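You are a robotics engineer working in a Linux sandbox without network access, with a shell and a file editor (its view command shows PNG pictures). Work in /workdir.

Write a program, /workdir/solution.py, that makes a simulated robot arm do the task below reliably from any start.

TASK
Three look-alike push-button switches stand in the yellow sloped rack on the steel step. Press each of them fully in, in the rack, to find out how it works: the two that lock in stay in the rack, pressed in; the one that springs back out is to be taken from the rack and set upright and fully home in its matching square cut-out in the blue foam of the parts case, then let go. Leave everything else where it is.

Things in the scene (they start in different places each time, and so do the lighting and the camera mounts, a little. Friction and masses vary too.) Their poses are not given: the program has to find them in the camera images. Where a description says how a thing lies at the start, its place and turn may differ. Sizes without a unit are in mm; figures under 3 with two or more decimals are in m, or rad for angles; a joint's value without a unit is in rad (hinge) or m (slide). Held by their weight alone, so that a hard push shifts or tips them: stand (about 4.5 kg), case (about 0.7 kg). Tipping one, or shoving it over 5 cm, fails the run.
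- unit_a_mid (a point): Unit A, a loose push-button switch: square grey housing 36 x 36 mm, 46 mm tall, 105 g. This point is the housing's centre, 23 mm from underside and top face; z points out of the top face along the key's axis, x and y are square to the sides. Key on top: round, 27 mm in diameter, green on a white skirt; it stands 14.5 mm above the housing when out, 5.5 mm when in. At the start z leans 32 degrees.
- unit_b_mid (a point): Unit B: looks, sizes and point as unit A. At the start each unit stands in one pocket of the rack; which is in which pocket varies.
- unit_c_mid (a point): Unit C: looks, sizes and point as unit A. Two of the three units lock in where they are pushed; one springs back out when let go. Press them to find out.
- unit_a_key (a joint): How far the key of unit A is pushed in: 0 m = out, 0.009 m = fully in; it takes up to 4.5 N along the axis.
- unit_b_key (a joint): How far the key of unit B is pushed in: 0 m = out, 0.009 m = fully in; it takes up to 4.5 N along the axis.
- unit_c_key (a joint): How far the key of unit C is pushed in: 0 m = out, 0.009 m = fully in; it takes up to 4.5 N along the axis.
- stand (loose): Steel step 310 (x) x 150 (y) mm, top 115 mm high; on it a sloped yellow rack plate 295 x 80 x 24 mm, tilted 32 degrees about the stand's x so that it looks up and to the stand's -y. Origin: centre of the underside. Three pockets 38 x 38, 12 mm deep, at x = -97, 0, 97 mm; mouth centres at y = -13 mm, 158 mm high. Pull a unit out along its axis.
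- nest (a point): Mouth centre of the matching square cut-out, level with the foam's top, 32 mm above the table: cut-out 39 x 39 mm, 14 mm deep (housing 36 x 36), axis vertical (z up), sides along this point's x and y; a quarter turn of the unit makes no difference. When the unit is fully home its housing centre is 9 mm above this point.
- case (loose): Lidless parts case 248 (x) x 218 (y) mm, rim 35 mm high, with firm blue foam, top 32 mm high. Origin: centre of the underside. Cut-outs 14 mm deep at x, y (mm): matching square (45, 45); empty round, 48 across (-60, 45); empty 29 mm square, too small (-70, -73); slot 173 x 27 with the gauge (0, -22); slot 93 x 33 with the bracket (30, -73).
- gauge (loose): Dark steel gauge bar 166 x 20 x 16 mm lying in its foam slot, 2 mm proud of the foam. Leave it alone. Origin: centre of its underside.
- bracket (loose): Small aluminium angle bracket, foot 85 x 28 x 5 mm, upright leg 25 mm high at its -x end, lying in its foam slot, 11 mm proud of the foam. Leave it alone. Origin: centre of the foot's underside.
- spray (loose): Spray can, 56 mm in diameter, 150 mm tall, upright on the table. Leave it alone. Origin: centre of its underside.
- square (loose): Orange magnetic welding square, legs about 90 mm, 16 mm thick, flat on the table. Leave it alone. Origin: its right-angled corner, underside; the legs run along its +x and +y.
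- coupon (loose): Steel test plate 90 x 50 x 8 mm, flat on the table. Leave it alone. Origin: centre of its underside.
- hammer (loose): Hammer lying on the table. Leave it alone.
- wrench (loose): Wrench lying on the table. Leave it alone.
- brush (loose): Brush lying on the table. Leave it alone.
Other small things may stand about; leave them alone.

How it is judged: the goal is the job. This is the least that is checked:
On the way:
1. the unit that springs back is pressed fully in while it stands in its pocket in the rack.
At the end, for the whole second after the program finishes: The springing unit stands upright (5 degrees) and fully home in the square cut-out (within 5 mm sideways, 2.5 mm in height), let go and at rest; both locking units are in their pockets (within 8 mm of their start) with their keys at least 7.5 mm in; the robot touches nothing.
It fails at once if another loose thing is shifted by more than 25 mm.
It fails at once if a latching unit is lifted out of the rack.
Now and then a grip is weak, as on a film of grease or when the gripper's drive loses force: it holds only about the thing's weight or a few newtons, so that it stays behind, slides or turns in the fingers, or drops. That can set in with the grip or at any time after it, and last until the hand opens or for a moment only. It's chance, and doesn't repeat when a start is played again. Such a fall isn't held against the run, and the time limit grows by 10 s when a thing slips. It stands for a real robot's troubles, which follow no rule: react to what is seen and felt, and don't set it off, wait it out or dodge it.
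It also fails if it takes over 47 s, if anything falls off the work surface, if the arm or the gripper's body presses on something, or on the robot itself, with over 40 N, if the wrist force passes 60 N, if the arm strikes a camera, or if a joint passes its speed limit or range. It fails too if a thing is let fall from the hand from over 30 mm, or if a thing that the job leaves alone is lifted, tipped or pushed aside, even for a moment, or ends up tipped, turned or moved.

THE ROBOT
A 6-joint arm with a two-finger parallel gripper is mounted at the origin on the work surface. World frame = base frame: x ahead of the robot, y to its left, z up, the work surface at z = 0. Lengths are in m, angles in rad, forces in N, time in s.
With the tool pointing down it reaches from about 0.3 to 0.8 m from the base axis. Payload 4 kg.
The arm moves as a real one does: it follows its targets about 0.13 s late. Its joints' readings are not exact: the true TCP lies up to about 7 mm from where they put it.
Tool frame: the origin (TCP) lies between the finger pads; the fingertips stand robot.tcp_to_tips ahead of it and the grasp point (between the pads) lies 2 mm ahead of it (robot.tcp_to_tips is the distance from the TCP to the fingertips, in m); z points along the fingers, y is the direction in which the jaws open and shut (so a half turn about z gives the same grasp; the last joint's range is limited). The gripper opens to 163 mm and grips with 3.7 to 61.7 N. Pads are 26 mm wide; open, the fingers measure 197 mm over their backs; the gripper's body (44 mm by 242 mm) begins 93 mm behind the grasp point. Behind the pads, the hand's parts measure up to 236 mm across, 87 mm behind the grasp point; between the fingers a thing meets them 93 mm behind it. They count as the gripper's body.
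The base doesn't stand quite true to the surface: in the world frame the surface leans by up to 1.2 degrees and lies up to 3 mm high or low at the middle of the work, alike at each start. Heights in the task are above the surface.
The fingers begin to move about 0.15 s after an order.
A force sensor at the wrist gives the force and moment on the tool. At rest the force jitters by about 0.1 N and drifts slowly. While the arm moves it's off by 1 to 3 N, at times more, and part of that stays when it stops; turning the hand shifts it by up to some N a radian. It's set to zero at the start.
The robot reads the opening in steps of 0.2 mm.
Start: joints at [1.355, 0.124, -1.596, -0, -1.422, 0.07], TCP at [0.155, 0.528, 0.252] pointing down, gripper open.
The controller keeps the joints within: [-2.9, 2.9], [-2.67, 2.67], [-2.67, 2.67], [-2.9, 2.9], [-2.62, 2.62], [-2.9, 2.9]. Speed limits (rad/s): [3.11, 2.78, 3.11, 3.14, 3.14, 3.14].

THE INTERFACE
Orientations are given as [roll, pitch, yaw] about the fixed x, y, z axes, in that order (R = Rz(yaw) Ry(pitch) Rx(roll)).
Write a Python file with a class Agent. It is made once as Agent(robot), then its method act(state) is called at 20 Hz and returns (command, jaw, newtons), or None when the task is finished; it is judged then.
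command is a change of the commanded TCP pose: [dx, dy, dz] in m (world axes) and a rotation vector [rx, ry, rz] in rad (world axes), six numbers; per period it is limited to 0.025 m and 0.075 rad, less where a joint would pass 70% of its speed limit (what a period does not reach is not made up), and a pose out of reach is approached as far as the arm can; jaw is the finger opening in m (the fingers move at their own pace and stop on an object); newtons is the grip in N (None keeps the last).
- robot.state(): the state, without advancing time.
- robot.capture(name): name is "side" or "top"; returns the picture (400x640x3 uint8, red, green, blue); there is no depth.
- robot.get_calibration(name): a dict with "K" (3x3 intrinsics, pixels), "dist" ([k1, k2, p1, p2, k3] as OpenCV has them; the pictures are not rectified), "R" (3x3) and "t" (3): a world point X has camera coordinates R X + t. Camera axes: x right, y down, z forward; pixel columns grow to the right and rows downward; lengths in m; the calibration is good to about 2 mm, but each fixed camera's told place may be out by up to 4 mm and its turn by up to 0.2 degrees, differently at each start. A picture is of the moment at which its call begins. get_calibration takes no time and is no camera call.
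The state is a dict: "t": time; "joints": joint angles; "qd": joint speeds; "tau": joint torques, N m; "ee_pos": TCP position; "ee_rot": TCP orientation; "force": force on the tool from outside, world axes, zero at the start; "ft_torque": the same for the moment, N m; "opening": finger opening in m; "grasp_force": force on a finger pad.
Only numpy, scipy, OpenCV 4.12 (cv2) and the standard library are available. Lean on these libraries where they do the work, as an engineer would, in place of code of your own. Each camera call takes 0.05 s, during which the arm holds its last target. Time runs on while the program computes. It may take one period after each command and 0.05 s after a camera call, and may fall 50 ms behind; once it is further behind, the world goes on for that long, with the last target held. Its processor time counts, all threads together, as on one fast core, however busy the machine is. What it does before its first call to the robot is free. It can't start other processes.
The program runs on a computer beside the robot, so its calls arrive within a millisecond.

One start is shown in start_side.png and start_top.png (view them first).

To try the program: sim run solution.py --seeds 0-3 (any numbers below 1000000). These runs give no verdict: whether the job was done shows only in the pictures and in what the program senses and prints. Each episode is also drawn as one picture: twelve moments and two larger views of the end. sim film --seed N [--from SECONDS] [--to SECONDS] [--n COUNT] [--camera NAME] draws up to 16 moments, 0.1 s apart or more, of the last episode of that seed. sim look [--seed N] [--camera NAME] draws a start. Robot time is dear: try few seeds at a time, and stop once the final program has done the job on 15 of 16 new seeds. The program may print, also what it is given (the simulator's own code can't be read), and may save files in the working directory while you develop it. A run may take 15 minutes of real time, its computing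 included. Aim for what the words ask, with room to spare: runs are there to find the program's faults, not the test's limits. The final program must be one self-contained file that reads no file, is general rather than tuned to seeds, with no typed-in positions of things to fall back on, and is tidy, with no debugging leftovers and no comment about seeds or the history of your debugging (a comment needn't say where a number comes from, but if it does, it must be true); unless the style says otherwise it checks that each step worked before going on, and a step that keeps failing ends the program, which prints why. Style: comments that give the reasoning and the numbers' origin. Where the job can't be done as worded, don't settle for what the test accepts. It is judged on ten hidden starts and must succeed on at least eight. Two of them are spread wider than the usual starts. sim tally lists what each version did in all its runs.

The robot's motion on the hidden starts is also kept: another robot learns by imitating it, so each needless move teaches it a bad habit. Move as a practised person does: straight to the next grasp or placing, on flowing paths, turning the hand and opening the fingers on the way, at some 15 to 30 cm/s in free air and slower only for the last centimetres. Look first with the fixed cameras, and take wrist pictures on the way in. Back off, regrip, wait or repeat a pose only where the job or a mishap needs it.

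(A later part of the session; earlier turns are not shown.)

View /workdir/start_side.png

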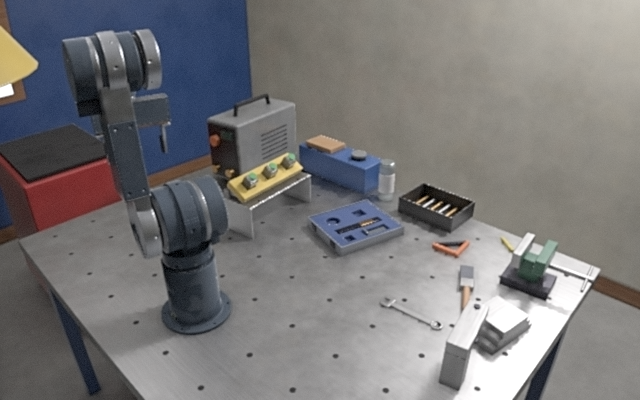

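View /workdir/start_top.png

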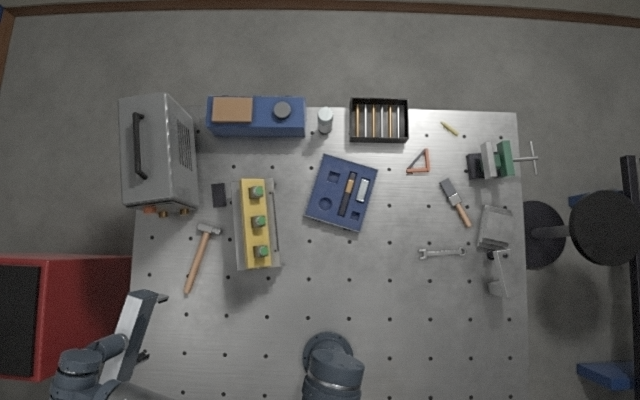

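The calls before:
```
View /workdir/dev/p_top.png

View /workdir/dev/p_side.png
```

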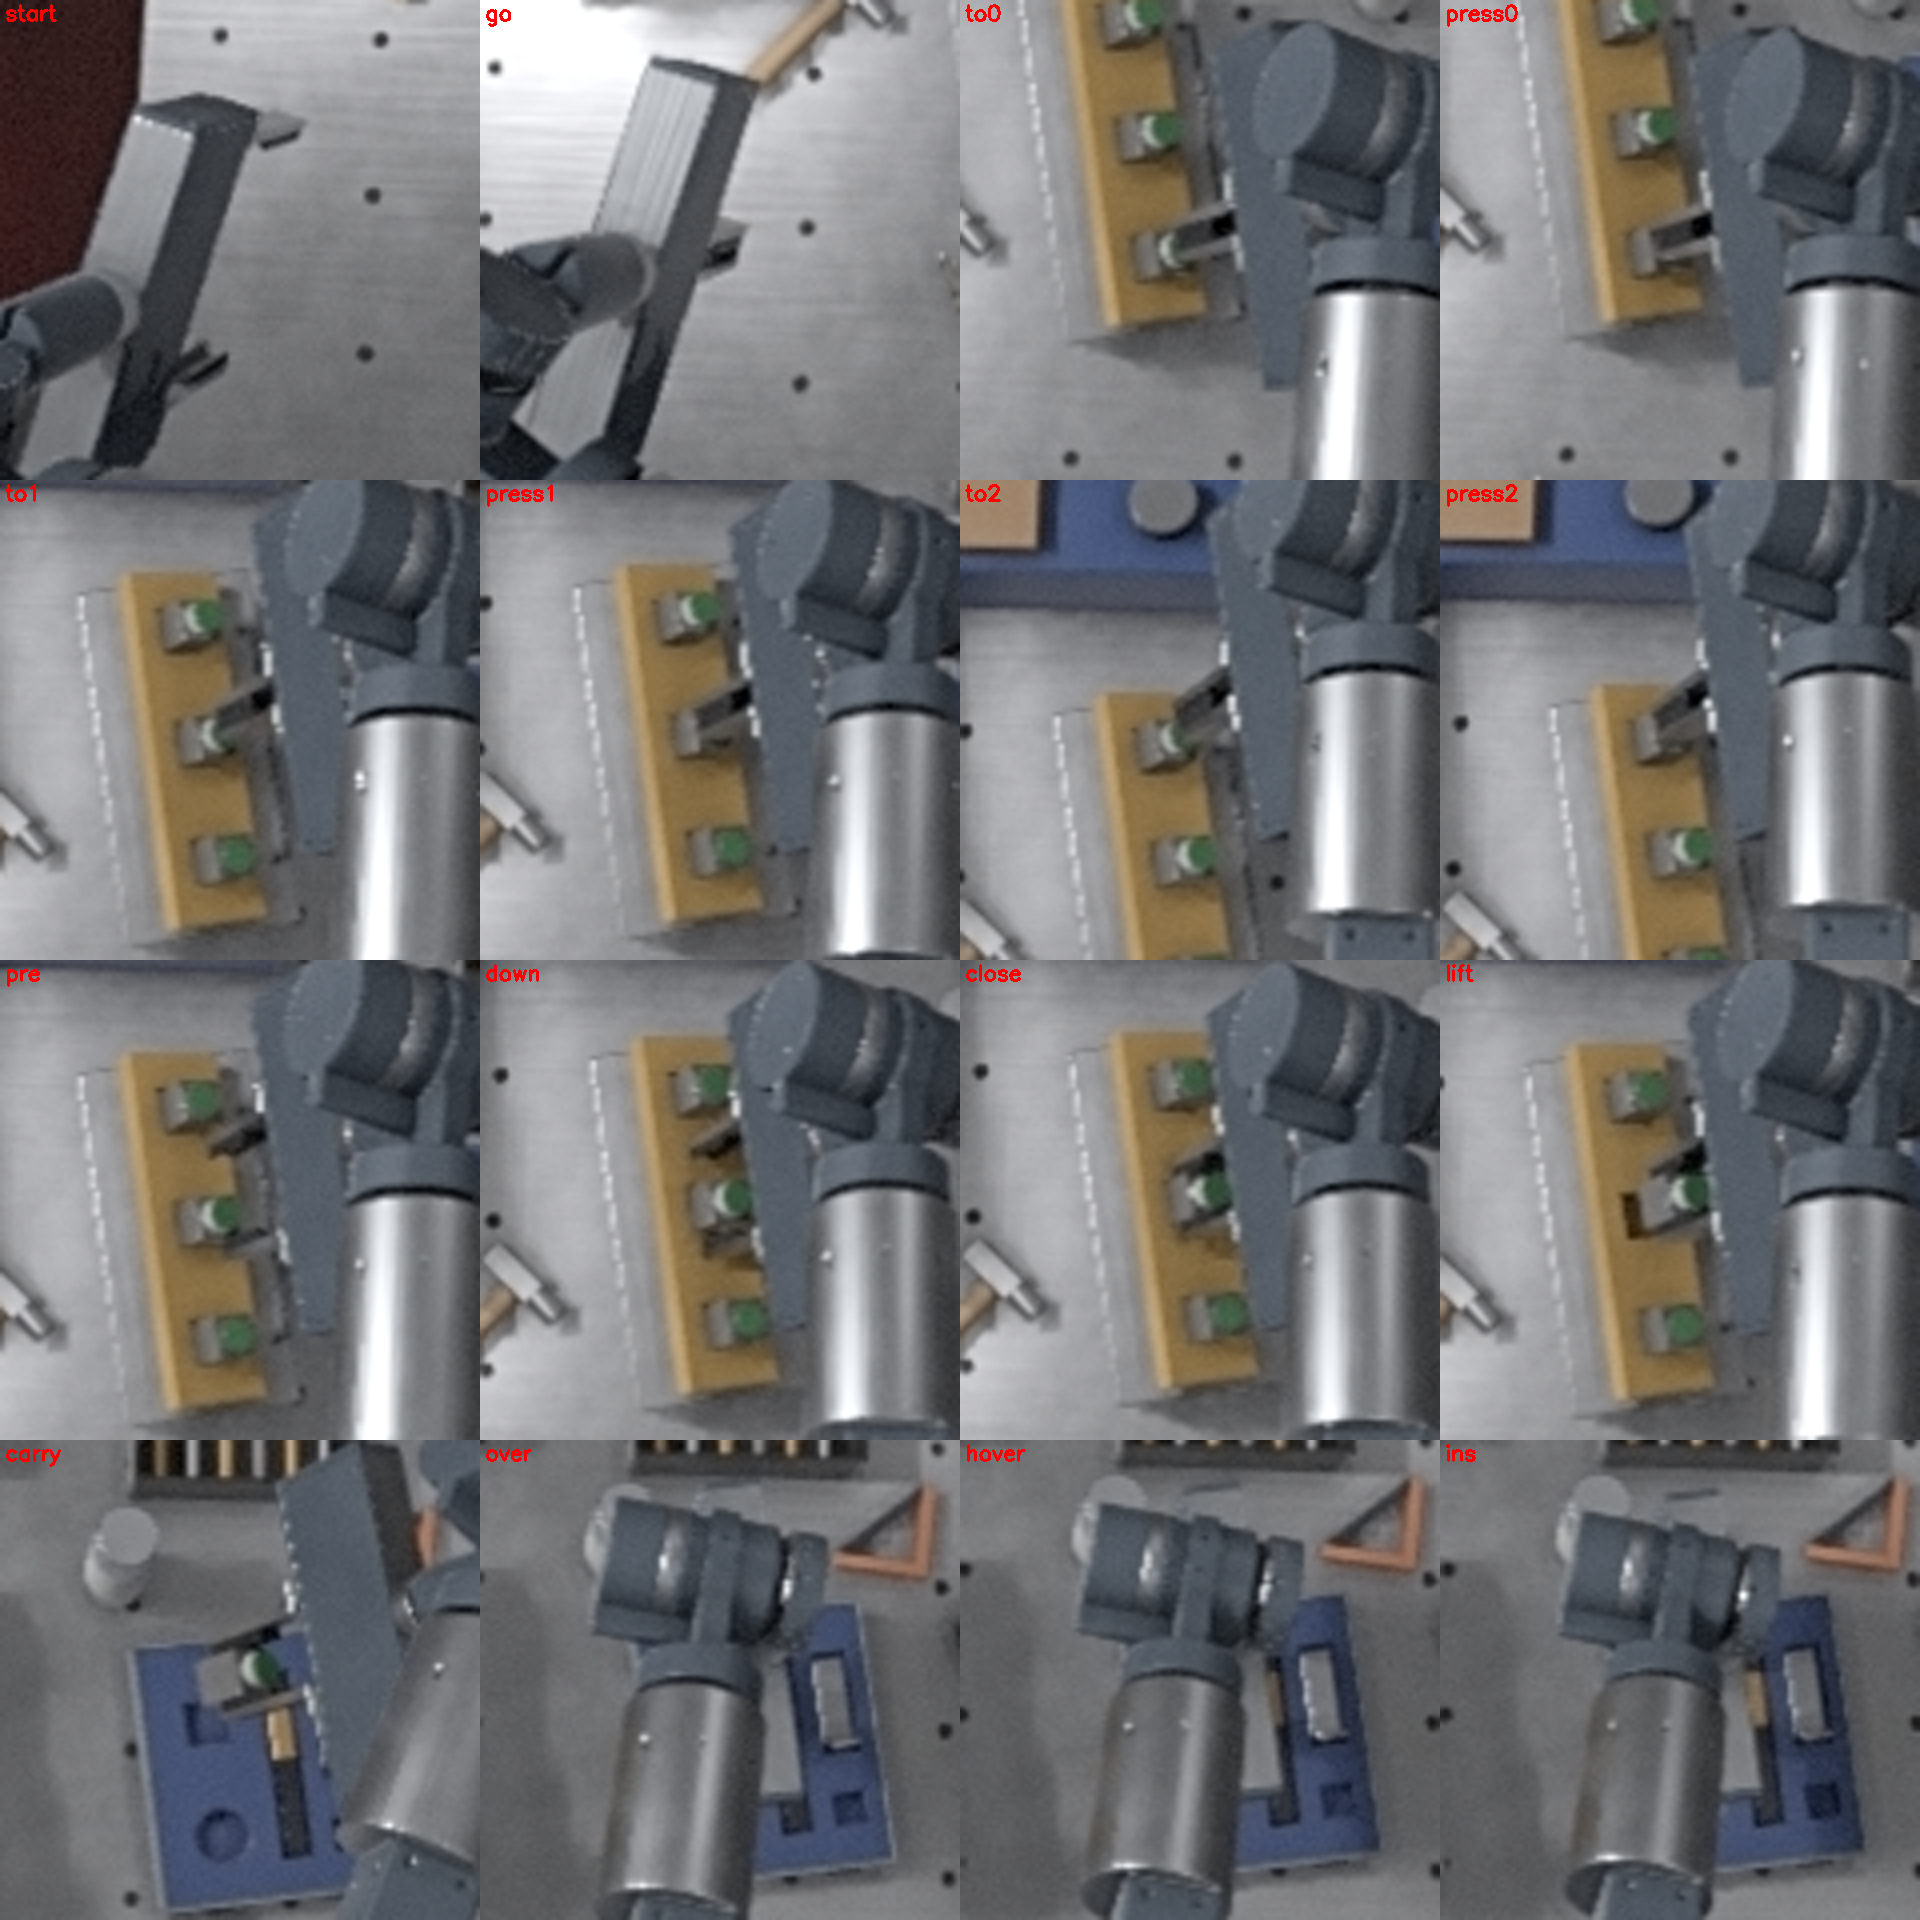

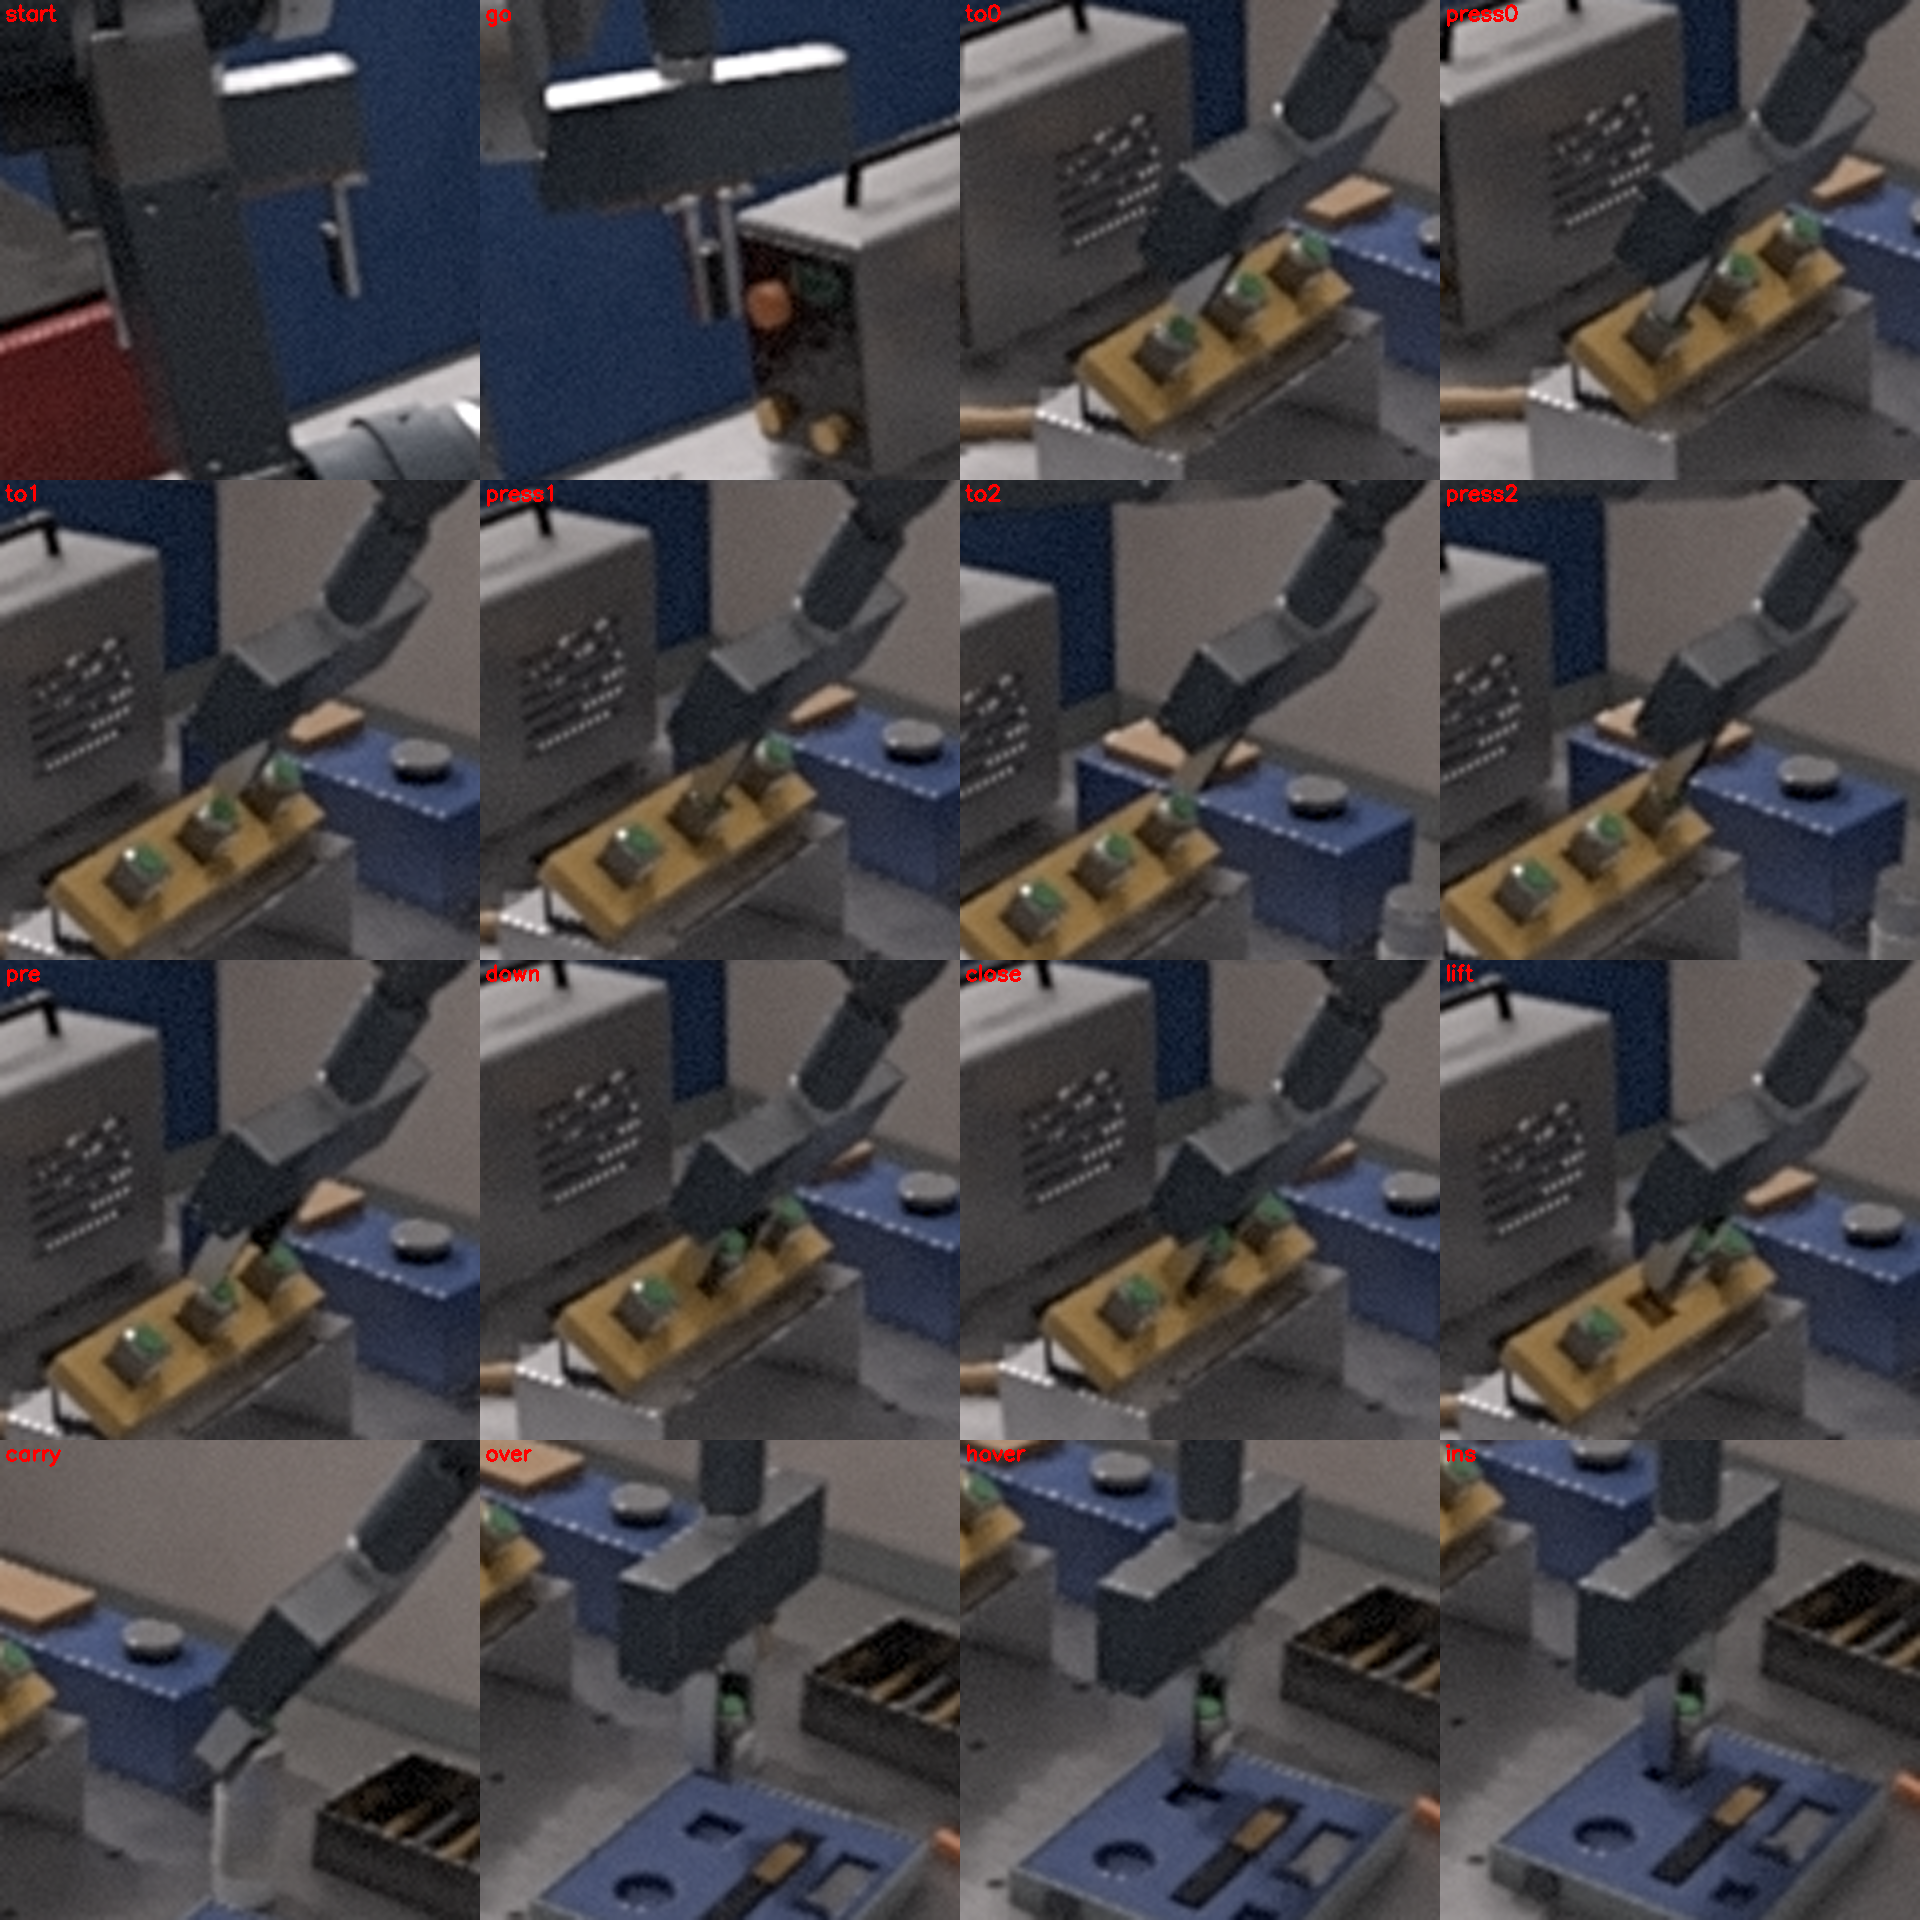

